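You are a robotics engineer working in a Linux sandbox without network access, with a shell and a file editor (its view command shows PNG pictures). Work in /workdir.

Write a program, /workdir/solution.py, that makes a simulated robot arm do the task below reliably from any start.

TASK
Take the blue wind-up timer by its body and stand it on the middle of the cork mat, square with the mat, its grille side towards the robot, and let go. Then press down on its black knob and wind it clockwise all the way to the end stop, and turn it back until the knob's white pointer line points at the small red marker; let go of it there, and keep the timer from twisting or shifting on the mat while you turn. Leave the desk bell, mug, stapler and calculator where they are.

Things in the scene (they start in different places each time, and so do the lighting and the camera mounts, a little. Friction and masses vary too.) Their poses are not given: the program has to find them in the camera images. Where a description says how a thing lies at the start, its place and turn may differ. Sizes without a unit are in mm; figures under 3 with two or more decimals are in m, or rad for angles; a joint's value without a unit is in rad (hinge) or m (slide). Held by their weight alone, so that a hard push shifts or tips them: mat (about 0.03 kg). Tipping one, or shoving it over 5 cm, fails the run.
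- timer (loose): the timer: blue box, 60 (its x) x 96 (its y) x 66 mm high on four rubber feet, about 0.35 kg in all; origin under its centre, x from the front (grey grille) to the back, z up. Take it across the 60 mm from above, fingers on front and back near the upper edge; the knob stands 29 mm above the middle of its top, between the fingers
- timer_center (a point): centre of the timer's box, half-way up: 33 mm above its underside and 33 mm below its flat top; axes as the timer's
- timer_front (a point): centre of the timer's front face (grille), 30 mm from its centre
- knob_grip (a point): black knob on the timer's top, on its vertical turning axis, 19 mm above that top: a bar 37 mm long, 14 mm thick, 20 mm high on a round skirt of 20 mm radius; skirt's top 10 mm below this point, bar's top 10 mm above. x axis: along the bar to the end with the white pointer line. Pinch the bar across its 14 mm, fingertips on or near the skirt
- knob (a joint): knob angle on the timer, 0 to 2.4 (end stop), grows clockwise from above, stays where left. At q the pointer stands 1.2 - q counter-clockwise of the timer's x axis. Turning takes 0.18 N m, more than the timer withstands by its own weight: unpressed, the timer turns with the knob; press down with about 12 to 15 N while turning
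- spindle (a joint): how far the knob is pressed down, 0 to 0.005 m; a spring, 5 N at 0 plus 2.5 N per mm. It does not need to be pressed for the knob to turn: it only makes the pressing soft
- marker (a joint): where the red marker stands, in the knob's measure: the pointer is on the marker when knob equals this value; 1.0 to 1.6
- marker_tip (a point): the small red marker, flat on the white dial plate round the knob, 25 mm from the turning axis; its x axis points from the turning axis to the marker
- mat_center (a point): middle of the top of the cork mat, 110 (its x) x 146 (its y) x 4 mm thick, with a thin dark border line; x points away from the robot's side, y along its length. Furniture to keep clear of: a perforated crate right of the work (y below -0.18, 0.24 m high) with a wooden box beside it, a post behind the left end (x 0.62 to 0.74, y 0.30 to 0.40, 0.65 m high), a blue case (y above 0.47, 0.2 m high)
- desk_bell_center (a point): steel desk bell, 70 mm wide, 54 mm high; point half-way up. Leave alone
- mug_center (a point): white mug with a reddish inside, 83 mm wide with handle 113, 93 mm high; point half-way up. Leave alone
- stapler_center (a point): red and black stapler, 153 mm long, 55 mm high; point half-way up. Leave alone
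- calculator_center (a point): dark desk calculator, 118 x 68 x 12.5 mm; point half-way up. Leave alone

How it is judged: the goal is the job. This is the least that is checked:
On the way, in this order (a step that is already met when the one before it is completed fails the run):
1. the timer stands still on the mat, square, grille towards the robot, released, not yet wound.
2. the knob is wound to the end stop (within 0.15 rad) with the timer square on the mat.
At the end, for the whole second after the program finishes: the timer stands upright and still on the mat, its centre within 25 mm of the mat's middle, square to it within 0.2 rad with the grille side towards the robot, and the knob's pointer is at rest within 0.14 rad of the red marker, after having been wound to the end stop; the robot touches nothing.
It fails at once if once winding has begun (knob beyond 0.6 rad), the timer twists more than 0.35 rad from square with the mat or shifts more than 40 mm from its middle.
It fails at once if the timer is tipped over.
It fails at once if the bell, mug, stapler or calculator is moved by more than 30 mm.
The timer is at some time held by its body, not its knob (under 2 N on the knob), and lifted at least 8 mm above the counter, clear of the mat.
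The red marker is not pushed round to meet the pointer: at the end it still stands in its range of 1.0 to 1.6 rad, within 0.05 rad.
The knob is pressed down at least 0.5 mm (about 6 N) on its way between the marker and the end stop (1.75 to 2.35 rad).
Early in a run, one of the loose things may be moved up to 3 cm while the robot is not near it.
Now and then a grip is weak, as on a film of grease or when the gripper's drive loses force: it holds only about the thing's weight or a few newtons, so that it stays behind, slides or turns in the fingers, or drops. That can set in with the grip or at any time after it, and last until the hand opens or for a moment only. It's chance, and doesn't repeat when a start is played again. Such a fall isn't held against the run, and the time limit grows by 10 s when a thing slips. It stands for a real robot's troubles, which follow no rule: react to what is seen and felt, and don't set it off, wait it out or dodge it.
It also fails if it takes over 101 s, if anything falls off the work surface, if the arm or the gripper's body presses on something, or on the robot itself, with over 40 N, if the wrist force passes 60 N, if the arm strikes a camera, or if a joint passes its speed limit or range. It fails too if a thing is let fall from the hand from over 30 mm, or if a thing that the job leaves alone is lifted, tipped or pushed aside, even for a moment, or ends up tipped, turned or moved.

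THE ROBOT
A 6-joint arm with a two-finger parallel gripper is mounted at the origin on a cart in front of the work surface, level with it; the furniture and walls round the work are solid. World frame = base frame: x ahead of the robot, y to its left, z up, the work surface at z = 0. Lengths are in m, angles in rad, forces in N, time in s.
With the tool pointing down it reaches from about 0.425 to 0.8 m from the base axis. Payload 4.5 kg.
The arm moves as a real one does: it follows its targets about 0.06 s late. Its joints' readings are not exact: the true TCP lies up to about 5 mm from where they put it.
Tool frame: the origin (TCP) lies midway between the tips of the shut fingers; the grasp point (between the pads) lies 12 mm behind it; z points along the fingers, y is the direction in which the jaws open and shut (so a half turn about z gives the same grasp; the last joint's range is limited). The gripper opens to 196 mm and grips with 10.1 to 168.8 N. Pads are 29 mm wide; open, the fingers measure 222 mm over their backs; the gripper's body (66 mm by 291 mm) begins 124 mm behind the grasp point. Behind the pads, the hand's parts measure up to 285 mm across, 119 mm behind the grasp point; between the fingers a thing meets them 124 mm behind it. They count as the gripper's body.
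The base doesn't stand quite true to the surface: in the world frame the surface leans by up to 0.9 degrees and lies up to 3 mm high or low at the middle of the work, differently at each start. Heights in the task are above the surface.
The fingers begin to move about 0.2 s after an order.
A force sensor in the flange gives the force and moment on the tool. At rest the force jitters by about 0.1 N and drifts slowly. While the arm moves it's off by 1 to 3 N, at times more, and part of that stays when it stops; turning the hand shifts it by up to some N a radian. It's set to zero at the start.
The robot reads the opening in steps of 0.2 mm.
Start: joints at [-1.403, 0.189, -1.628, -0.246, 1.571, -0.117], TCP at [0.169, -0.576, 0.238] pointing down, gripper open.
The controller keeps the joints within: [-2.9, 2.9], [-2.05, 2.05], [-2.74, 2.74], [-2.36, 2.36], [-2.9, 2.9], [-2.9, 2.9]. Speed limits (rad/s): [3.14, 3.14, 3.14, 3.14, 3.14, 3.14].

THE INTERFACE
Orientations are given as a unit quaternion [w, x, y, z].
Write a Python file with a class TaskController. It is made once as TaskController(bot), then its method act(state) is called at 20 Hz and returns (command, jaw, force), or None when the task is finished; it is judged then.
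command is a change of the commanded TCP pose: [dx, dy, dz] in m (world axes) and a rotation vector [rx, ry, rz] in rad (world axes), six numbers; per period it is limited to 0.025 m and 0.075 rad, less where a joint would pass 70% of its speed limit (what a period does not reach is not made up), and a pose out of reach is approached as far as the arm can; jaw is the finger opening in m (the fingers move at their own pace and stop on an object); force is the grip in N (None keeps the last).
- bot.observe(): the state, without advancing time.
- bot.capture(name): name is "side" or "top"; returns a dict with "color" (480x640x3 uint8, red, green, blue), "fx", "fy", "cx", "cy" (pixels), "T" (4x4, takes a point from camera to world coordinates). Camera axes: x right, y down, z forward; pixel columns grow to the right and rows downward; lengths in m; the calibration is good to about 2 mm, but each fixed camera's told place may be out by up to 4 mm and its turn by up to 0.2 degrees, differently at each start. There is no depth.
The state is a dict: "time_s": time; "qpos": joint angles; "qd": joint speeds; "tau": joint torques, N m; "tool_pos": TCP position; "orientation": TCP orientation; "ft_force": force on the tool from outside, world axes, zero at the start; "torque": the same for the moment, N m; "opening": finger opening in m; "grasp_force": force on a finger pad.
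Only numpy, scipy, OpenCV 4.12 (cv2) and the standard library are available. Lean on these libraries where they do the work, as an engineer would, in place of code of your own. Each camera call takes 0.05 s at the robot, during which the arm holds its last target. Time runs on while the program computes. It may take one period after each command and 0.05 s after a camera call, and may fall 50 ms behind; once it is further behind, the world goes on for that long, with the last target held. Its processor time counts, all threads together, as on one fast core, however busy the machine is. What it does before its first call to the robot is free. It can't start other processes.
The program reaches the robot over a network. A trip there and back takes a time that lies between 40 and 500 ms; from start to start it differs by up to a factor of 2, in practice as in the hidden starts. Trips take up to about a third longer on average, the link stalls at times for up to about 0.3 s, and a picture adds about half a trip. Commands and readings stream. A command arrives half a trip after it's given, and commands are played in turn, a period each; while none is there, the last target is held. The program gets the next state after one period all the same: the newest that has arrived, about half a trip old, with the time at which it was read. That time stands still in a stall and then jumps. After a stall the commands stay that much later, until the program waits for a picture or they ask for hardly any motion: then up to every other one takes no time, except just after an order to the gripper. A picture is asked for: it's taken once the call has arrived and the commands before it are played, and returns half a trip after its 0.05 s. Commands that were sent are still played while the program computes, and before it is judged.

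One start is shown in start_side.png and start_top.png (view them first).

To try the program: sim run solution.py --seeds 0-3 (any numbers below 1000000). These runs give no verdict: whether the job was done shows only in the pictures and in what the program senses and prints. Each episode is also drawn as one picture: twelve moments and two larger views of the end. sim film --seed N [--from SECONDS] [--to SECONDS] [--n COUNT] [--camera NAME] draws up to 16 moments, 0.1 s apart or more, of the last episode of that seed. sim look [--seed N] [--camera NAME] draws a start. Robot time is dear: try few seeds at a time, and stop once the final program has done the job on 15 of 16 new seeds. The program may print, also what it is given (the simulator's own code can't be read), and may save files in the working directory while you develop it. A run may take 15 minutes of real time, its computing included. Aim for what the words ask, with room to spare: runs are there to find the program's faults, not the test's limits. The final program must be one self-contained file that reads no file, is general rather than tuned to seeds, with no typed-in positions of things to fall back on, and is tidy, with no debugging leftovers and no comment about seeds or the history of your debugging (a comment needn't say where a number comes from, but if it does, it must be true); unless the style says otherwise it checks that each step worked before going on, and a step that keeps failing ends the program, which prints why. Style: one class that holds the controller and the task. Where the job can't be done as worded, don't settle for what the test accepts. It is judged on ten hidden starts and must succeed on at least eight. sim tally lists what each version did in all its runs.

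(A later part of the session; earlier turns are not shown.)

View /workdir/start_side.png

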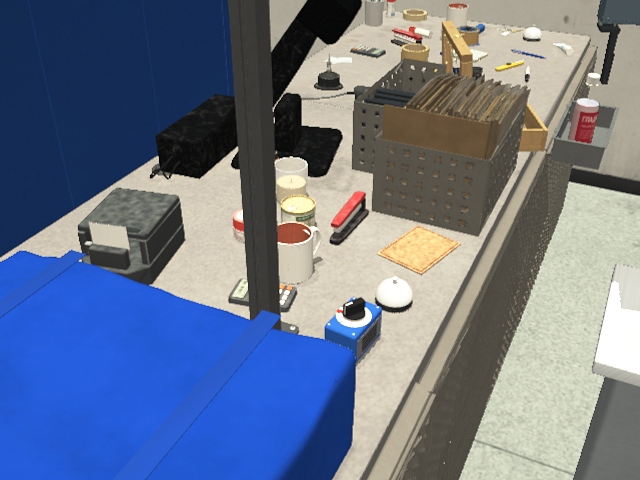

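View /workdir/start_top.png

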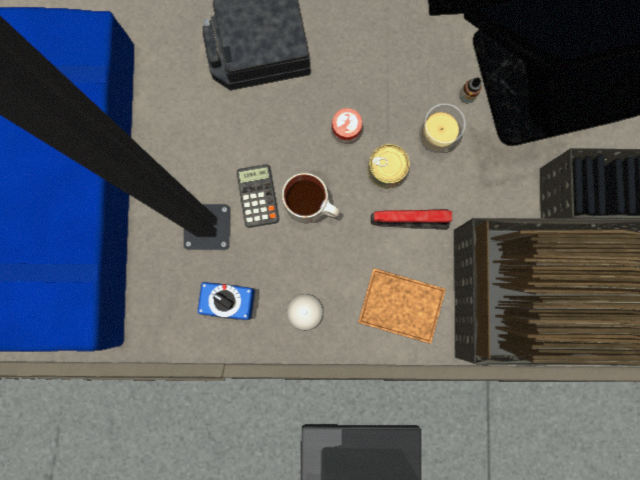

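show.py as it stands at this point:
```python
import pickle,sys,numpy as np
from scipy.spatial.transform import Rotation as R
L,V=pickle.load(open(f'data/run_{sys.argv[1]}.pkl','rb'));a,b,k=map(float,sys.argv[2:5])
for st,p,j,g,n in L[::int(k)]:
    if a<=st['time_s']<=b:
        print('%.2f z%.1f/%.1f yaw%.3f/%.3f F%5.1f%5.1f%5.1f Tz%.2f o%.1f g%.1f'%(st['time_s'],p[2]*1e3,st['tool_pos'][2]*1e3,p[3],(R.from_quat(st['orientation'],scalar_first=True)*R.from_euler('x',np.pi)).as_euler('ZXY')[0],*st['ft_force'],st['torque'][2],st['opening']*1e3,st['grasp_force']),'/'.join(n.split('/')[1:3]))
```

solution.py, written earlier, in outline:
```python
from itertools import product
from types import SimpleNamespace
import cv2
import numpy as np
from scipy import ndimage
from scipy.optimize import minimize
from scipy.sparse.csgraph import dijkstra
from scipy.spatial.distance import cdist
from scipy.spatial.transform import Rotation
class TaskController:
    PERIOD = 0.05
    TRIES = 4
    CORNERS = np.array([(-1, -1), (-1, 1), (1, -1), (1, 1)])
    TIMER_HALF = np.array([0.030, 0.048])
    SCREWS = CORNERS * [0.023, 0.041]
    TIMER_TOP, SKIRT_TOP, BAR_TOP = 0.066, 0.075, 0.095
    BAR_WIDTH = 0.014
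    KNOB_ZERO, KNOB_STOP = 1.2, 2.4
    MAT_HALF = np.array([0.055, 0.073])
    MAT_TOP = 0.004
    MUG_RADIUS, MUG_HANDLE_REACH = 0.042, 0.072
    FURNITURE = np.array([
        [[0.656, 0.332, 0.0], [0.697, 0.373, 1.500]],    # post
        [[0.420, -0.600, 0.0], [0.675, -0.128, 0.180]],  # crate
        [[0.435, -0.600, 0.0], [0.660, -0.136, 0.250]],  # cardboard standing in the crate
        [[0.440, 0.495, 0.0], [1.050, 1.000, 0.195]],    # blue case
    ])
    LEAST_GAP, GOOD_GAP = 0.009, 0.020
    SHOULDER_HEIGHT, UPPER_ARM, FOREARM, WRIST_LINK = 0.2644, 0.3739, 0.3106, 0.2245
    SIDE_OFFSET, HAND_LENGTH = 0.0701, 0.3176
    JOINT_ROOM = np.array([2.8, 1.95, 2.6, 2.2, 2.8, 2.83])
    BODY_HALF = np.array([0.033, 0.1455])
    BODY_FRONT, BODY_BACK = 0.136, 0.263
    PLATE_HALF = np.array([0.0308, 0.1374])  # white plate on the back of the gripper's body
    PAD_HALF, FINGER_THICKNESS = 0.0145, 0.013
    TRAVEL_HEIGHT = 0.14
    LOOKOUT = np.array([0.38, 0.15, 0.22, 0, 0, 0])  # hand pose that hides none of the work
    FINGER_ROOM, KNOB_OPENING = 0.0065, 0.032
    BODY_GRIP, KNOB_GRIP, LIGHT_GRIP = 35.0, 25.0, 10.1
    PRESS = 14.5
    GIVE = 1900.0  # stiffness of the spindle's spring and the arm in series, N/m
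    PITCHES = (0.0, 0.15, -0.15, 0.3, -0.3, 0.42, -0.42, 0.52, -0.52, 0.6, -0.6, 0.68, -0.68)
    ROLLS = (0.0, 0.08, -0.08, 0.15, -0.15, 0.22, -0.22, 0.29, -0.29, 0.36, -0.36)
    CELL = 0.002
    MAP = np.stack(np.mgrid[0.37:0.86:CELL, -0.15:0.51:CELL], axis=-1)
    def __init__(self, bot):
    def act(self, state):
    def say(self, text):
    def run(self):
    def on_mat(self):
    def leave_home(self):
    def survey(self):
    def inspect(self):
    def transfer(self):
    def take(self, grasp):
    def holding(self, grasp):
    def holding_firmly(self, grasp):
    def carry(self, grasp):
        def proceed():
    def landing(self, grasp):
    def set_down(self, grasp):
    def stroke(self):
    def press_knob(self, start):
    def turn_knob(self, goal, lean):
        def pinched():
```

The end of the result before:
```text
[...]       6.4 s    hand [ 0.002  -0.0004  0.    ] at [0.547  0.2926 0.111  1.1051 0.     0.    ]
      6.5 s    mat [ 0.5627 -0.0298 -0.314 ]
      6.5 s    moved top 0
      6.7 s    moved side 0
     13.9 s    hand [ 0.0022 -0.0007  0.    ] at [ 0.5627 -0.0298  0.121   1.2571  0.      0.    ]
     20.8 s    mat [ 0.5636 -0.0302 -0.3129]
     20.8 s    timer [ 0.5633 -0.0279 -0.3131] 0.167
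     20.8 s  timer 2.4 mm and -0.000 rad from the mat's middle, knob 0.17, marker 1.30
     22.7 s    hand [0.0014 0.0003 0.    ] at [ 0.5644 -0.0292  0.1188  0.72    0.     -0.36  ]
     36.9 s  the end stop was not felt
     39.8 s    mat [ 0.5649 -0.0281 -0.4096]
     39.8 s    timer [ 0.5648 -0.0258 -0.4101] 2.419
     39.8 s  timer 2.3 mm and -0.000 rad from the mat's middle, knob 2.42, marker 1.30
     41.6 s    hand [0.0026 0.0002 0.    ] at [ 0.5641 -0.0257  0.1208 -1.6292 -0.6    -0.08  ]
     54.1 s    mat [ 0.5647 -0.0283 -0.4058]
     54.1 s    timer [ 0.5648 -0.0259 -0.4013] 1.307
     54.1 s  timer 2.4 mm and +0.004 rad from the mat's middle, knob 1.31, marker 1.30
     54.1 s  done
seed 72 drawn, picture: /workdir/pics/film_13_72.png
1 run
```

```bash
cd /workdir; python3 show.py 1 8.5 13 3;python3 show.py 1 18 20 3; python3 show.py 1 44.5 55 4; echo; python3 show.py 72 28 37 5; sim film --seed 1 --from 8 --to 20 --n 16 --camera side
```

View /workdir/pics/part_4_1.png

```text
8.58 z66.4/74.5 yaw-0.676/-0.676 F  2.2  2.4 -1.7 Tz0.04 o88.5 g0.0 take/lower
8.73 z63.7/71.9 yaw-0.676/-0.676 F  2.7  2.4  0.1 Tz0.07 o88.5 g0.0 take/lower
8.88 z58.2/66.1 yaw-0.676/-0.676 F  1.8  2.0 -0.9 Tz0.04 o88.5 g0.0 take/lower
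9.03 z55.4/63.5 yaw-0.676/-0.676 F  2.5  1.8 -0.2 Tz0.04 o88.5 g0.0 take/lower
9.18 z49.9/58.1 yaw-0.676/-0.676 F  2.7  1.8 -0.6 Tz0.05 o88.5 g0.0 take/lower
9.33 z46.6/54.8 yaw-0.676/-0.676 F  2.3  2.6  0.7 Tz0.06 o88.5 g0.0 take/lower
9.48 z44.4/49.5 yaw-0.676/-0.676 F  2.6  2.1 -0.9 Tz0.05 o88.5 g0.0 take/lower
9.63 z44.4/46.1 yaw-0.676/-0.676 F  2.5  2.6 -0.8 Tz0.05 o88.5 g0.0 take/lower
9.78 z44.4/44.6 yaw-0.676/-0.676 F  2.6  2.4 -0.1 Tz0.06 o88.5 g0.0 take/lower
9.93 z44.4/44.6 yaw-0.676/-0.676 F  2.5  2.8  0.1 Tz0.06 o88.5 g0.0 take/set_jaw
10.08 z44.4/44.6 yaw-0.676/-0.676 F  2.4  2.4  0.4 Tz0.06 o88.5 g0.0 take/set_jaw
10.24 z44.4/44.6 yaw-0.676/-0.676 F  2.3  2.5  0.2 Tz0.05 o88.5 g0.0 take/set_jaw
10.39 z44.4/45.2 yaw-0.676/-0.676 F  5.0  5.5  4.3 Tz-0.11 o76.4 g2.1 take/set_jaw
10.50 z44.4/46.3 yaw-0.676/-0.676 F  2.9  4.6  5.5 Tz0.01 o64.6 g9.8 take/set_jaw
10.69 z44.4/46.3 yaw-0.676/-0.676 F  3.1  4.7  5.3 Tz0.03 o64.6 g9.8 take/set_jaw
10.82 z44.4/46.3 yaw-0.676/-0.676 F  3.1  5.2  5.2 Tz-0.03 o63.9 g33.9 take/set_jaw
10.97 z44.4/46.3 yaw-0.676/-0.676 F  3.3  5.3  5.2 Tz-0.03 o63.9 g33.8 take/set_jaw
11.13 z44.4/46.3 yaw-0.676/-0.676 F  3.3  5.3  5.6 Tz-0.04 o63.9 g33.8 take/set_jaw
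11.29 z54.5/46.3 yaw-0.676/-0.676 F  3.9  5.0  5.3 Tz-0.04 o63.9 g33.8 carry/move
11.43 z81.4/46.3 yaw-0.676/-0.676 F  4.9  4.7 -0.5 Tz-0.06 o63.9 g33.4 carry/move
11.59 z116.1/58.4 yaw-0.676/-0.676 F  1.0  2.1 -6.3 Tz0.07 o63.9 g33.5 carry/move
11.74 z146.8/89.0 yaw-0.676/-0.676 F  2.8  1.8 -4.3 Tz0.07 o63.9 g33.5 carry/move
11.88 z163.3/120.5 yaw-0.676/-0.676 F  1.6  2.3 -3.0 Tz0.08 o63.9 g33.5 carry/move
12.04 z164.4/152.6 yaw-0.669/-0.676 F  2.9  2.1 -1.6 Tz0.06 o63.9 g33.5 carry/move
12.19 z164.4/164.4 yaw-0.630/-0.676 F  2.2  2.7 -2.0 Tz0.05 o63.9 g33.5 carry/move
12.34 z164.4/164.1 yaw-0.560/-0.660 F  2.1  2.4 -4.4 Tz0.08 o63.9 g33.5 carry/move
12.47 z164.4/164.5 yaw-0.460/-0.620 F  1.7  3.4 -3.6 Tz0.09 o63.9 g33.5 carry/move
12.63 z164.4/165.2 yaw-0.334/-0.539 F  1.8  3.8 -2.5 Tz0.09 o63.9 g33.5 carry/move
12.79 z164.4/165.3 yaw-0.184/-0.427 F  2.1  3.8 -3.6 Tz0.07 o63.9 g33.5 carry/move
12.94 z164.4/165.4 yaw-0.017/-0.294 F  3.3  5.6 -3.0 Tz0.11 o63.9 g33.5 carry/move
18.14 z61.0/63.9 yaw1.506/1.506 F -4.9 10.8 -3.7 Tz0.15 o63.9 g33.5 set_down/lower
18.29 z59.6/62.6 yaw1.506/1.506 F -5.0 10.6 -3.5 Tz0.12 o63.9 g33.5 set_down/lower
18.43 z58.2/61.2 yaw1.506/1.506 F -5.6 10.8 -3.8 Tz0.14 o63.9 g33.5 set_down/lower
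18.58 z56.8/59.9 yaw1.506/1.506 F -5.2 11.0 -3.6 Tz0.13 o63.9 g33.5 set_down/lower
18.73 z55.5/58.3 yaw1.506/1.506 F -4.8 10.3 -4.0 Tz0.12 o63.9 g33.5 set_down/lower
18.88 z54.1/57.1 yaw1.506/1.506 F -4.8 10.7 -3.8 Tz0.14 o63.9 g33.5 set_down/lower
19.02 z52.8/55.8 yaw1.506/1.506 F -5.2 10.6 -3.5 Tz0.14 o63.9 g33.5 set_down/lower
19.18 z51.6/54.6 yaw1.506/1.506 F -6.7 10.6  0.8 Tz0.07 o63.9 g33.5 set_down/lower
19.34 z53.3/54.1 yaw1.506/1.506 F -9.1 11.2 11.5 Tz-0.05 o63.9 g33.7 set_jaw/pause
19.48 z53.3/54.2 yaw1.506/1.506 F -3.1 10.3  4.2 Tz0.18 o63.9 g33.9 set_jaw/pause
19.64 z53.3/54.3 yaw1.506/1.506 F -2.5 10.4  4.8 Tz0.20 o63.9 g34.0 set_jaw/pause
19.78 z53.3/53.7 yaw1.506/1.506 F -4.4 10.3 -1.2 Tz0.16 o72.3 g0.4 set_jaw/pause
19.94 z54.7/53.6 yaw1.506/1.506 F -4.0 10.6 -1.5 Tz0.15 o72.9 g0.5 move/follow
44.62 z77.4/79.4 yaw0.830/0.830 F -5.4 10.1 14.5 Tz0.15 o17.1 g6.9 press_knob/set_jaw
44.84 z77.4/79.4 yaw0.830/0.830 F -5.6 10.8 14.3 Tz0.16 o17.1 g6.9 press_knob/set_jaw
45.03 z77.4/79.6 yaw0.830/0.831 F -2.3  9.2 13.4 Tz0.31 o14.2 g27.4 press_knob/set_jaw
45.24 z77.4/79.6 yaw0.829/0.831 F -2.7  9.3 13.4 Tz0.32 o14.2 g27.5 turn_knob/follow
45.44 z77.4/79.6 yaw0.800/0.831 F -2.5  9.0 13.4 Tz0.31 o14.2 g27.5 turn_knob/follow
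45.64 z77.4/79.6 yaw0.735/0.814 F -1.8  8.7 12.8 Tz0.34 o14.2 g27.6 turn_knob/follow
45.83 z77.4/79.6 yaw0.634/0.762 F -1.4  8.0 13.2 Tz0.34 o14.2 g27.5 turn_knob/follow
46.04 z77.4/79.6 yaw0.502/0.668 F -0.5  7.1 13.4 Tz0.36 o14.2 g27.4 turn_knob/follow
46.18 z77.4/79.7 yaw0.344/0.584 F -0.1  6.3 12.7 Tz0.34 o14.2 g27.2 turn_knob/follow
46.43 z77.4/79.7 yaw0.166/0.440 F  0.4  6.5 12.9 Tz0.35 o14.2 g27.0 turn_knob/follow
46.63 z77.4/79.7 yaw-0.026/0.274 F  1.7  4.6 12.4 Tz0.34 o14.2 g26.6 turn_knob/follow
46.84 z77.4/79.7 yaw-0.224/0.082 F  3.0  4.4 12.8 Tz0.32 o14.2 g26.3 turn_knob/follow
47.03 z77.4/79.7 yaw-0.421/-0.105 F  2.0  3.2 13.6 Tz0.31 o14.2 g26.4 turn_knob/follow
47.24 z77.4/79.7 yaw-0.610/-0.312 F  2.3  2.4 13.8 Tz0.29 o14.2 g26.2 turn_knob/follow
47.44 z77.4/79.7 yaw-0.784/-0.506 F  1.5  0.5 14.2 Tz0.28 o14.2 g26.5 turn_knob/follow
47.64 z77.4/79.7 yaw-0.936/-0.689 F  1.2 -0.7 13.1 Tz0.24 o14.2 g27.7 turn_knob/follow
47.84 z77.4/79.7 yaw-1.060/-0.854 F  0.3 -0.7 13.8 Tz0.22 o14.2 g27.6 turn_knob/follow
48.04 z77.4/79.7 yaw-1.152/-0.994 F  0.3 -0.5 14.2 Tz0.23 o14.2 g27.6 turn_knob/follow
48.23 z77.4/79.7 yaw-1.209/-1.100 F -0.2  0.1 13.4 Tz0.20 o14.2 g27.5 turn_knob/follow
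48.43 z77.4/79.7 yaw-1.228/-1.178 F -1.6 -1.2 13.2 Tz0.21 o14.2 g28.0 turn_knob/follow
48.64 z77.4/79.7 yaw-1.228/-1.220 F -2.2 -1.9 13.2 Tz0.19 o14.2 g28.0 turn_knob/weigh
48.84 z77.4/79.7 yaw-1.228/-1.227 F -2.4 -1.6 13.8 Tz0.19 o14.2 g28.0 turn_knob/weigh
49.04 z77.4/79.7 yaw-1.233/-1.227 F -2.1 -1.8 13.6 Tz0.20 o14.2 g28.0 turn_knob
49.23 z77.4/79.7 yaw-1.243/-1.228 F -2.3 -1.1 13.6 Tz0.20 o14.2 g28.0 turn_knob
49.44 z77.4/79.7 yaw-1.253/-1.239 F -2.2 -1.8 13.0 Tz0.20 o14.2 g28.0 turn_knob
49.64 z77.4/79.7 yaw-1.263/-1.249 F -2.6 -2.6 13.7 Tz0.19 o14.2 g28.0 turn_knob
49.84 z77.4/79.7 yaw-1.273/-1.259 F -2.0 -2.5 14.0 Tz0.20 o14.2 g27.9 turn_knob
50.01 z77.4/79.7 yaw-1.283/-1.267 F -2.6 -2.3 13.8 Tz0.18 o14.2 g27.9 turn_knob
50.23 z77.4/79.7 yaw-1.293/-1.278 F -2.0 -2.0 13.5 Tz0.19 o14.2 g28.5 turn_knob
50.44 z77.4/79.7 yaw-1.303/-1.289 F -2.5 -1.7 14.4 Tz0.17 o14.2 g28.5 turn_knob
50.64 z77.4/79.7 yaw-1.313/-1.299 F -2.2 -1.7 14.2 Tz0.19 o14.2 g28.5 turn_knob
50.84 z77.4/79.7 yaw-1.323/-1.309 F -2.2 -2.1 14.1 Tz0.19 o14.2 g28.5 turn_knob
51.02 z77.4/79.7 yaw-1.333/-1.318 F -2.0 -1.3 14.1 Tz0.19 o14.2 g28.5 turn_knob
51.21 z77.4/79.7 yaw-1.343/-1.327 F -2.7 -1.5 13.4 Tz0.18 o14.2 g28.5 turn_knob
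51.42 z77.4/79.7 yaw-1.353/-1.337 F -0.7 -0.6 13.1 Tz0.19 o14.2 g28.5 turn_knob
51.63 z77.4/79.7 yaw-1.363/-1.348 F -0.3 -0.6 12.9 Tz0.21 o14.2 g28.6 turn_knob
51.83 z77.4/79.7 yaw-1.373/-1.358 F -0.4 -0.7 13.4 Tz0.21 o14.2 g28.6 turn_knob
52.03 z77.4/79.7 yaw-1.383/-1.368 F -0.0 -0.6 13.2 Tz0.24 o14.2 g28.9 turn_knob
52.20 z77.4/79.7 yaw-1.368/-1.376 F -0.3 -0.6 12.8 Tz0.22 o14.2 g28.9 turn_knob/follow
52.44 z77.4/79.7 yaw-1.289/-1.378 F -0.2  0.2 12.8 Tz0.10 o14.2 g28.3 turn_knob/follow
52.62 z77.4/79.7 yaw-1.157/-1.329 F -0.3 -1.1 13.2 Tz-0.20 o13.8 g28.4 turn_knob/follow
52.83 z77.4/79.7 yaw-0.986/-1.231 F  1.2 -0.3 12.9 Tz-0.16 o13.8 g28.6 turn_knob/follow
53.02 z77.4/79.7 yaw-0.794/-1.170 F  1.8  0.8 13.1 Tz-0.17 o13.8 g28.6 turn_knob/follow
53.23 z77.4/79.8 yaw-0.602/-0.987 F  3.8  1.6 12.4 Tz-0.17 o13.8 g28.7 turn_knob/follow
53.43 z77.4/79.8 yaw-0.430/-0.795 F  3.5  2.8 13.1 Tz-0.14 o13.8 g28.8 turn_knob/follow
53.64 z77.4/79.8 yaw-0.298/-0.596 F  3.9  3.8 12.5 Tz-0.13 o13.8 g29.1 turn_knob/follow
53.78 z77.4/79.8 yaw-0.220/-0.472 F  4.2  5.1 12.9 Tz-0.11 o13.8 g29.1 turn_knob/follow
54.02 z77.4/79.8 yaw-0.202/-0.304 F  4.4  6.3 12.8 Tz-0.09 o13.8 g29.1 turn_knob/weigh
54.23 z77.4/79.8 yaw-0.202/-0.222 F  4.5  7.4 13.2 Tz-0.06 o13.8 g29.1 turn_knob/weigh
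54.44 z77.4/79.8 yaw-0.202/-0.202 F  4.6  6.8 12.5 Tz-0.10 o13.8 g28.7 turn_knob/weigh
54.64 z78.6/79.8 yaw-0.202/-0.202 F  5.1  6.7 12.8 Tz-0.07 o13.8 g28.7 move/follow
54.83 z82.4/79.9 yaw-0.202/-0.202 F  4.7  6.5 12.0 Tz-0.09 o13.8 g28.7 set_jaw/pause

28.09 z88.7/88.8 yaw0.720/0.720 F -4.5  3.4  6.0 Tz-0.23 o21.5 g3.2 press_knob/weigh
28.35 z84.5/88.7 yaw0.720/0.720 F -6.1  3.1  6.9 Tz-0.31 o21.5 g3.6 press_knob/weigh
28.58 z84.5/86.1 yaw0.720/0.719 F -8.3  3.4 12.6 Tz-0.42 o21.5 g6.5 press_knob/weigh
28.85 z83.7/86.1 yaw0.720/0.719 F -8.4  3.9 12.5 Tz-0.42 o21.5 g6.6 press_knob/weigh
29.08 z83.7/85.8 yaw0.720/0.719 F -8.7  3.9 14.3 Tz-0.42 o21.5 g7.2 press_knob/weigh
29.32 z83.7/85.8 yaw0.720/0.719 F -8.4  4.0 13.9 Tz-0.45 o21.5 g7.1 press_knob/set_jaw
29.59 z83.7/85.8 yaw0.720/0.719 F -9.0  3.8 14.3 Tz-0.43 o21.5 g7.1 press_knob/set_jaw
29.85 z83.7/86.2 yaw0.719/0.719 F -2.7  1.8 12.6 Tz-0.22 o17.7 g7.9 turn_knob/follow
30.10 z83.7/86.3 yaw0.679/0.716 F -3.8  2.9 13.0 Tz-0.20 o17.7 g8.5 turn_knob/follow
30.34 z83.7/85.6 yaw0.585/0.674 F -3.2  2.9 13.8 Tz0.00 o17.7 g9.5 turn_knob/follow
30.58 z83.7/85.6 yaw0.442/0.581 F -2.4  4.0 14.0 Tz0.01 o17.7 g9.5 turn_knob/follow
30.84 z83.7/85.6 yaw0.256/0.430 F -3.1  2.7 14.1 Tz0.01 o17.7 g9.5 turn_knob/follow
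31.08 z83.7/85.5 yaw0.037/0.249 F -2.2  3.0 14.8 Tz0.01 o17.7 g9.5 turn_knob/follow
31.33 z83.7/85.9 yaw-0.203/0.030 F -2.0  3.4 13.9 Tz-0.03 o17.7 g9.4 turn_knob/follow
31.58 z83.7/86.3 yaw-0.451/-0.209 F -1.7  0.9 13.5 Tz0.04 o17.7 g9.5 turn_knob/follow
31.85 z83.7/86.1 yaw-0.696/-0.475 F -1.7  0.1 13.6 Tz0.11 o17.7 g9.5 turn_knob/follow
32.10 z83.7/85.9 yaw-0.925/-0.718 F -1.1 -0.2 14.2 Tz0.20 o17.7 g9.7 turn_knob/follow
32.33 z83.7/85.7 yaw-1.125/-0.923 F -0.1 -1.1 14.0 Tz0.27 o17.7 g9.8 turn_knob/follow
32.60 z83.7/85.6 yaw-1.287/-1.141 F -0.3 -2.0 13.4 Tz0.40 o17.7 g9.8 turn_knob/follow
32.83 z83.7/85.5 yaw-1.401/-1.289 F -0.6 -2.9 14.6 Tz0.44 o17.7 g9.9 turn_knob/follow
33.10 z83.7/85.4 yaw-1.463/-1.407 F  0.2 -2.4 14.0 Tz0.39 o17.7 g10.3 turn_knob/follow
33.35 z83.7/85.4 yaw-1.473/-1.464 F -0.5 -2.3 14.0 Tz0.45 o17.7 g10.3 turn_knob/weigh
33.59 z83.7/85.4 yaw-1.473/-1.471 F -0.4 -2.5 13.9 Tz0.41 o17.7 g10.3 turn_knob/weigh
33.83 z83.7/85.4 yaw-1.483/-1.471 F -0.2 -2.9 13.4 Tz0.42 o17.7 g10.3 turn_knob
34.07 z83.7/85.4 yaw-1.496/-1.481 F -0.7 -2.7 14.1 Tz0.42 o17.7 g10.4 turn_knob
34.33 z83.7/85.4 yaw-1.508/-1.494 F -0.3 -2.5 14.7 Tz0.42 o17.7 g10.4 turn_knob
34.57 z83.7/85.4 yaw-1.521/-1.506 F -1.1 -3.0 14.1 Tz0.45 o17.7 g10.4 turn_knob
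34.83 z83.7/85.4 yaw-1.533/-1.519 F -1.1 -2.7 14.3 Tz0.46 o17.7 g10.4 turn_knob
35.10 z83.7/85.4 yaw-1.546/-1.532 F -0.5 -2.8 13.8 Tz0.46 o17.7 g10.4 turn_knob
35.35 z83.7/85.4 yaw-1.558/-1.545 F -0.6 -2.5 13.9 Tz0.45 o17.7 g10.4 turn_knob
35.59 z83.7/85.4 yaw-1.571/-1.557 F -0.7 -3.1 13.3 Tz0.45 o17.7 g10.4 turn_knob
35.84 z83.7/85.4 yaw-1.583/-1.569 F -0.1 -2.4 13.6 Tz0.37 o17.7 g10.5 turn_knob
36.09 z83.7/85.4 yaw-1.596/-1.582 F  0.1 -2.9 13.1 Tz0.37 o17.7 g10.9 turn_knob
36.34 z83.7/85.4 yaw-1.608/-1.594 F  0.4 -2.3 13.1 Tz0.35 o17.7 g11.1 turn_knob
36.60 z83.7/85.4 yaw-1.621/-1.607 F  0.8 -1.8 13.1 Tz0.30 o17.7 g11.3 turn_knob
36.85 z83.7/85.4 yaw-1.633/-1.619 F  0.6 -1.3 13.8 Tz0.30 o17.7 g11.4 turn_knob
picture: /workdir/pics/part_4_1.png
```

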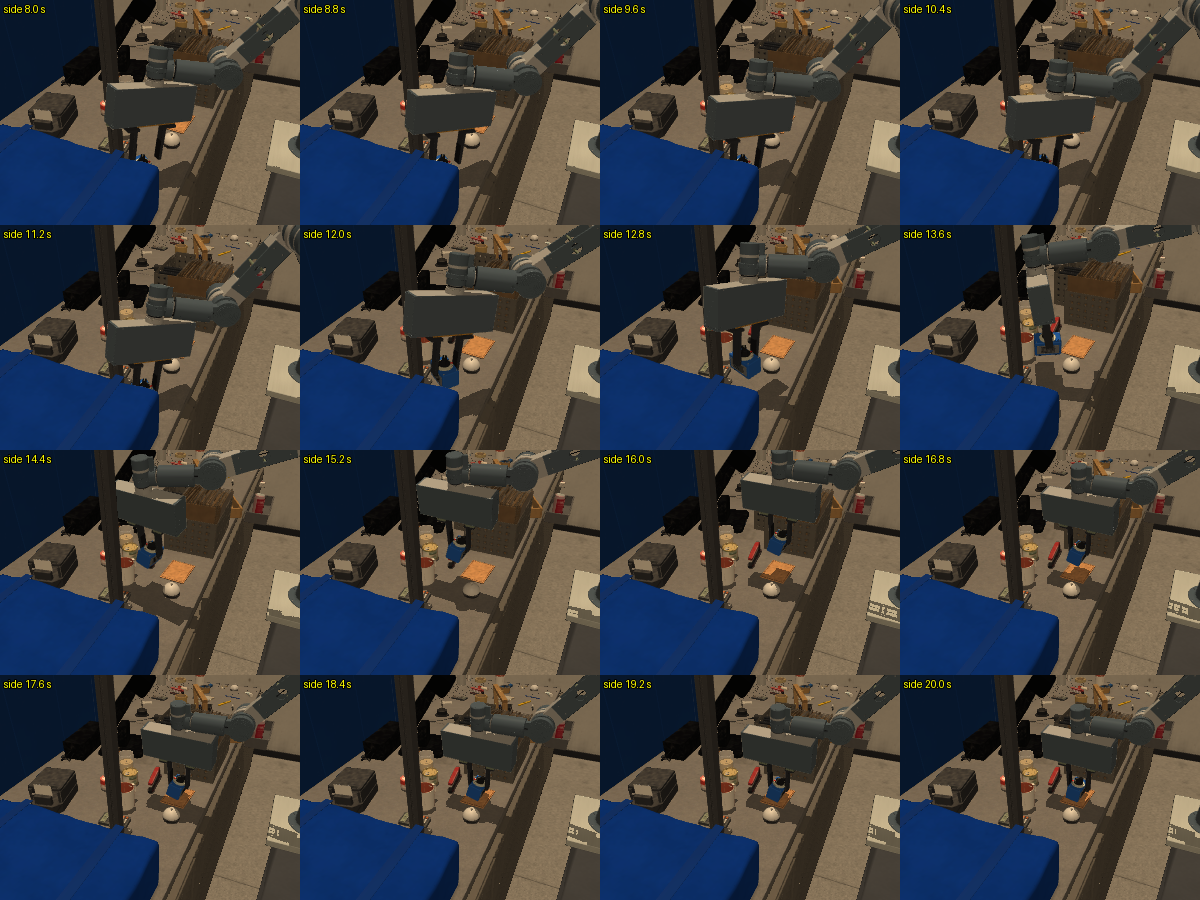

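```bash
cd /workdir; cat > f.py <<'E'
import pickle,sys,cv2,numpy as np
from solution import TaskController as C
l,p=pickle.load(open('data/explore.pkl','rb'));c=C(None);out=[]
X=[(p[2][0],p[2][1]),(p[3][0],p[3][1])]
for s,i in((1,-2),(72,-2),(31,-2)): X.append(pickle.load(open(f'data/run_{s}.pkl','rb'))[1][i])
for c.state,v in X:
    v=dict(v,color=v['color'].astype('f4'));o=c.find_hand(v);print(o)
    W=lambda P:c.measured_rotation().apply(P)+c.state['tool_pos']+o
    u=c.project(v,W([0,0,0])).round().astype(int)-25
    I=cv2.resize(v['color'][u[1]:u[1]+50,u[0]:u[0]+50,::-1],None,fx=10,fy=10,interpolation=cv2.INTER_CUBIC).clip(0,255).astype('u1')
    h=c.state['opening']/2
    for sg in(1,-1):
        P=np.array([(x,sg*y,z) for x in(-.0145,.0145) for y in(h,h+.013) for z in(0,-.12)])
        cv2.polylines(I,[cv2.convexHull(np.int32((c.project(v,W(P))-u)*10+5))],True,(0,0,255))
    out.append(I)
out.append(out[0]*0)
cv2.imwrite('z.png',np.vstack([np.hstack(out[:3]),np.hstack(out[3:])]))
L,V=pickle.load(open('data/run_1.pkl','rb'))
for st,p,*_ in L[::12]:
    if 41<st['time_s']<56: print('%.1f'%st['time_s'],(st['tool_pos']*1000).round(1),(p[:2]*1000).round(1))
E
python3 f.py
```

View /workdir/z.png

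```text
[-0.00360252  0.00418659  0.        ]
[-0.00321304  0.00306537  0.        ]
[-0.00342187  0.00453125  0.        ]
[0.0025603  0.00023193 0.        ]
[0.00308307 0.001755   0.        ]
41.4 [548.6  27.1  90.4] [545.5  31. ]
42.0 [549.   27.   90.4] [545.5  31. ]
42.6 [548.8  27.   85.4] [545.5  31. ]
43.2 [548.9  27.   82.2] [545.5  31. ]
43.8 [549.6  27.   79.5] [545.5  31. ]
44.4 [549.9  27.   79.4] [545.5  31. ]
45.0 [550.3  26.5  79.6] [545.5  31. ]
45.6 [550.3  26.5  79.6] [545.5  31. ]
46.2 [550.3  26.4  79.7] [545.5  31. ]
46.8 [550.4  26.2  79.7] [545.5  31. ]
47.4 [550.3  26.1  79.7] [545.5  31. ]
48.0 [550.3  26.1  79.7] [545.5  31. ]
48.6 [550.3  26.1  79.7] [545.5  31. ]
49.2 [550.3  26.1  79.7] [545.5  31. ]
49.8 [550.3  26.1  79.7] [545.5  31. ]
50.4 [550.3  26.1  79.7] [545.5  31. ]
51.0 [550.3  26.1  79.7] [545.5  31. ]
51.6 [550.4  26.3  79.7] [545.5  31. ]
52.2 [550.4  26.4  79.7] [545.5  31. ]
52.8 [550.4  26.5  79.7] [545.5  31. ]
53.4 [550.5  26.6  79.8] [545.5  31. ]
54.0 [550.5  26.9  79.8] [545.5  31. ]
54.6 [550.6  27.   79.8] [545.5  31. ]
55.2 [549.3  27.6  82.8] [545.5  31. ]
55.8 [549.   27.7  83. ] [545.5  31. ]
```

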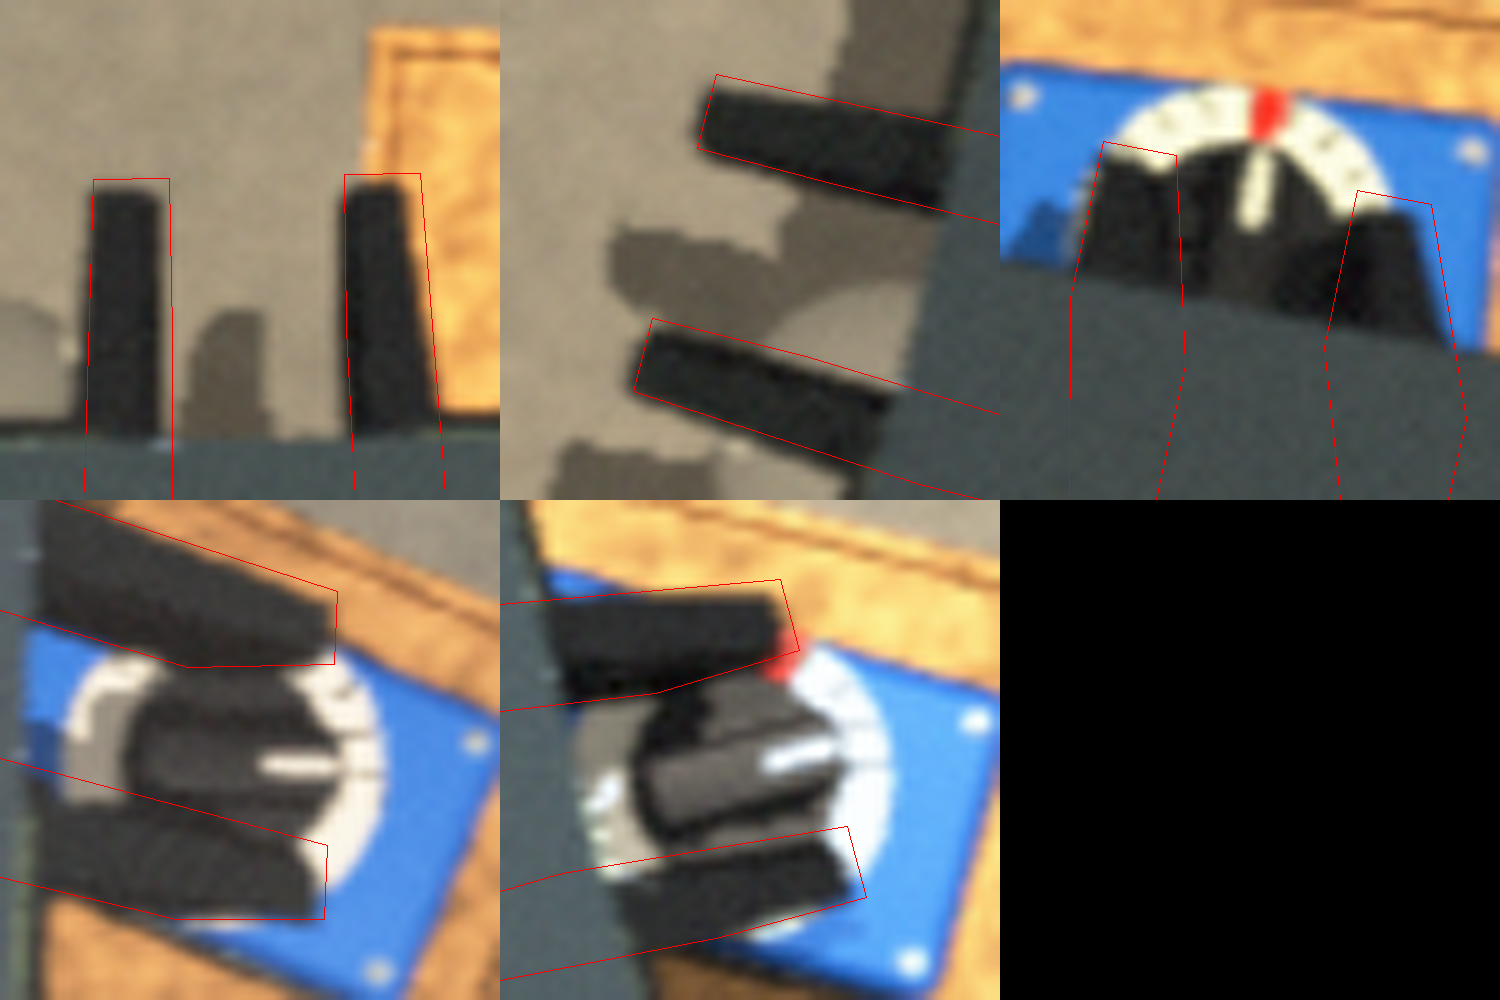

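```bash
cd /workdir; cat > tq.py <<'E'
import pickle,sys,cv2,numpy as np
from scipy.spatial.transform import Rotation as R
out=[]
for s in sys.argv[1:]:
    L,V=pickle.load(open(f'data/run_{s}.pkl','rb'))
    def arr(sel):
        S=[x[0] for x in L if sel(x[4])]
        F=np.array([x['ft_force'] for x in S]);T=np.array([x['torque'] for x in S]);O=R.from_quat([x['orientation'] for x in S],scalar_first=True)
        return F,T,np.cross(O.apply([0,0,1]),F),(O*R.from_euler('x',np.pi)).as_euler('ZXY')[:,0]
    F,T,X,_=arr(lambda n:'set_down' in n or n.startswith('transfer/set_jaw'));dX=np.diff(X,axis=0);dT=np.diff(T,axis=0);k=np.abs(dX)>1.8
    print(s,'lever',np.median(dT[k]/dX[k]))
    F,T,X,y=arr(lambda n:'turn_knob' in n);t=(T-.275*X)[:,2]
    I=np.full((300,1500,3),255,'u1')
    for g in range(0,300,30): I[g]=220
    for v,col in((T[:,2]-T[0,2],(200,200,0)),(t-t[0],(0,0,255)),(y*.3,(0,0,0)),((F[:,2]-14)*.02-.4,(0,160,0))):
        cv2.polylines(I,[np.int32(np.c_[np.arange(len(v))*6,150-v*300])],False,col)
    cv2.putText(I,s,(1400,30),0,1,(0,0,0));out.append(I)
cv2.imwrite('z.png',np.vstack(out))
E
python3 tq.py 22 1 31 72
```

View /workdir/z.png

```text
22 lever 0.23358266268071406
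1 lever 0.2850319831048025
31 lever 0.285024403930198
72 lever 0.33955491293999684
```

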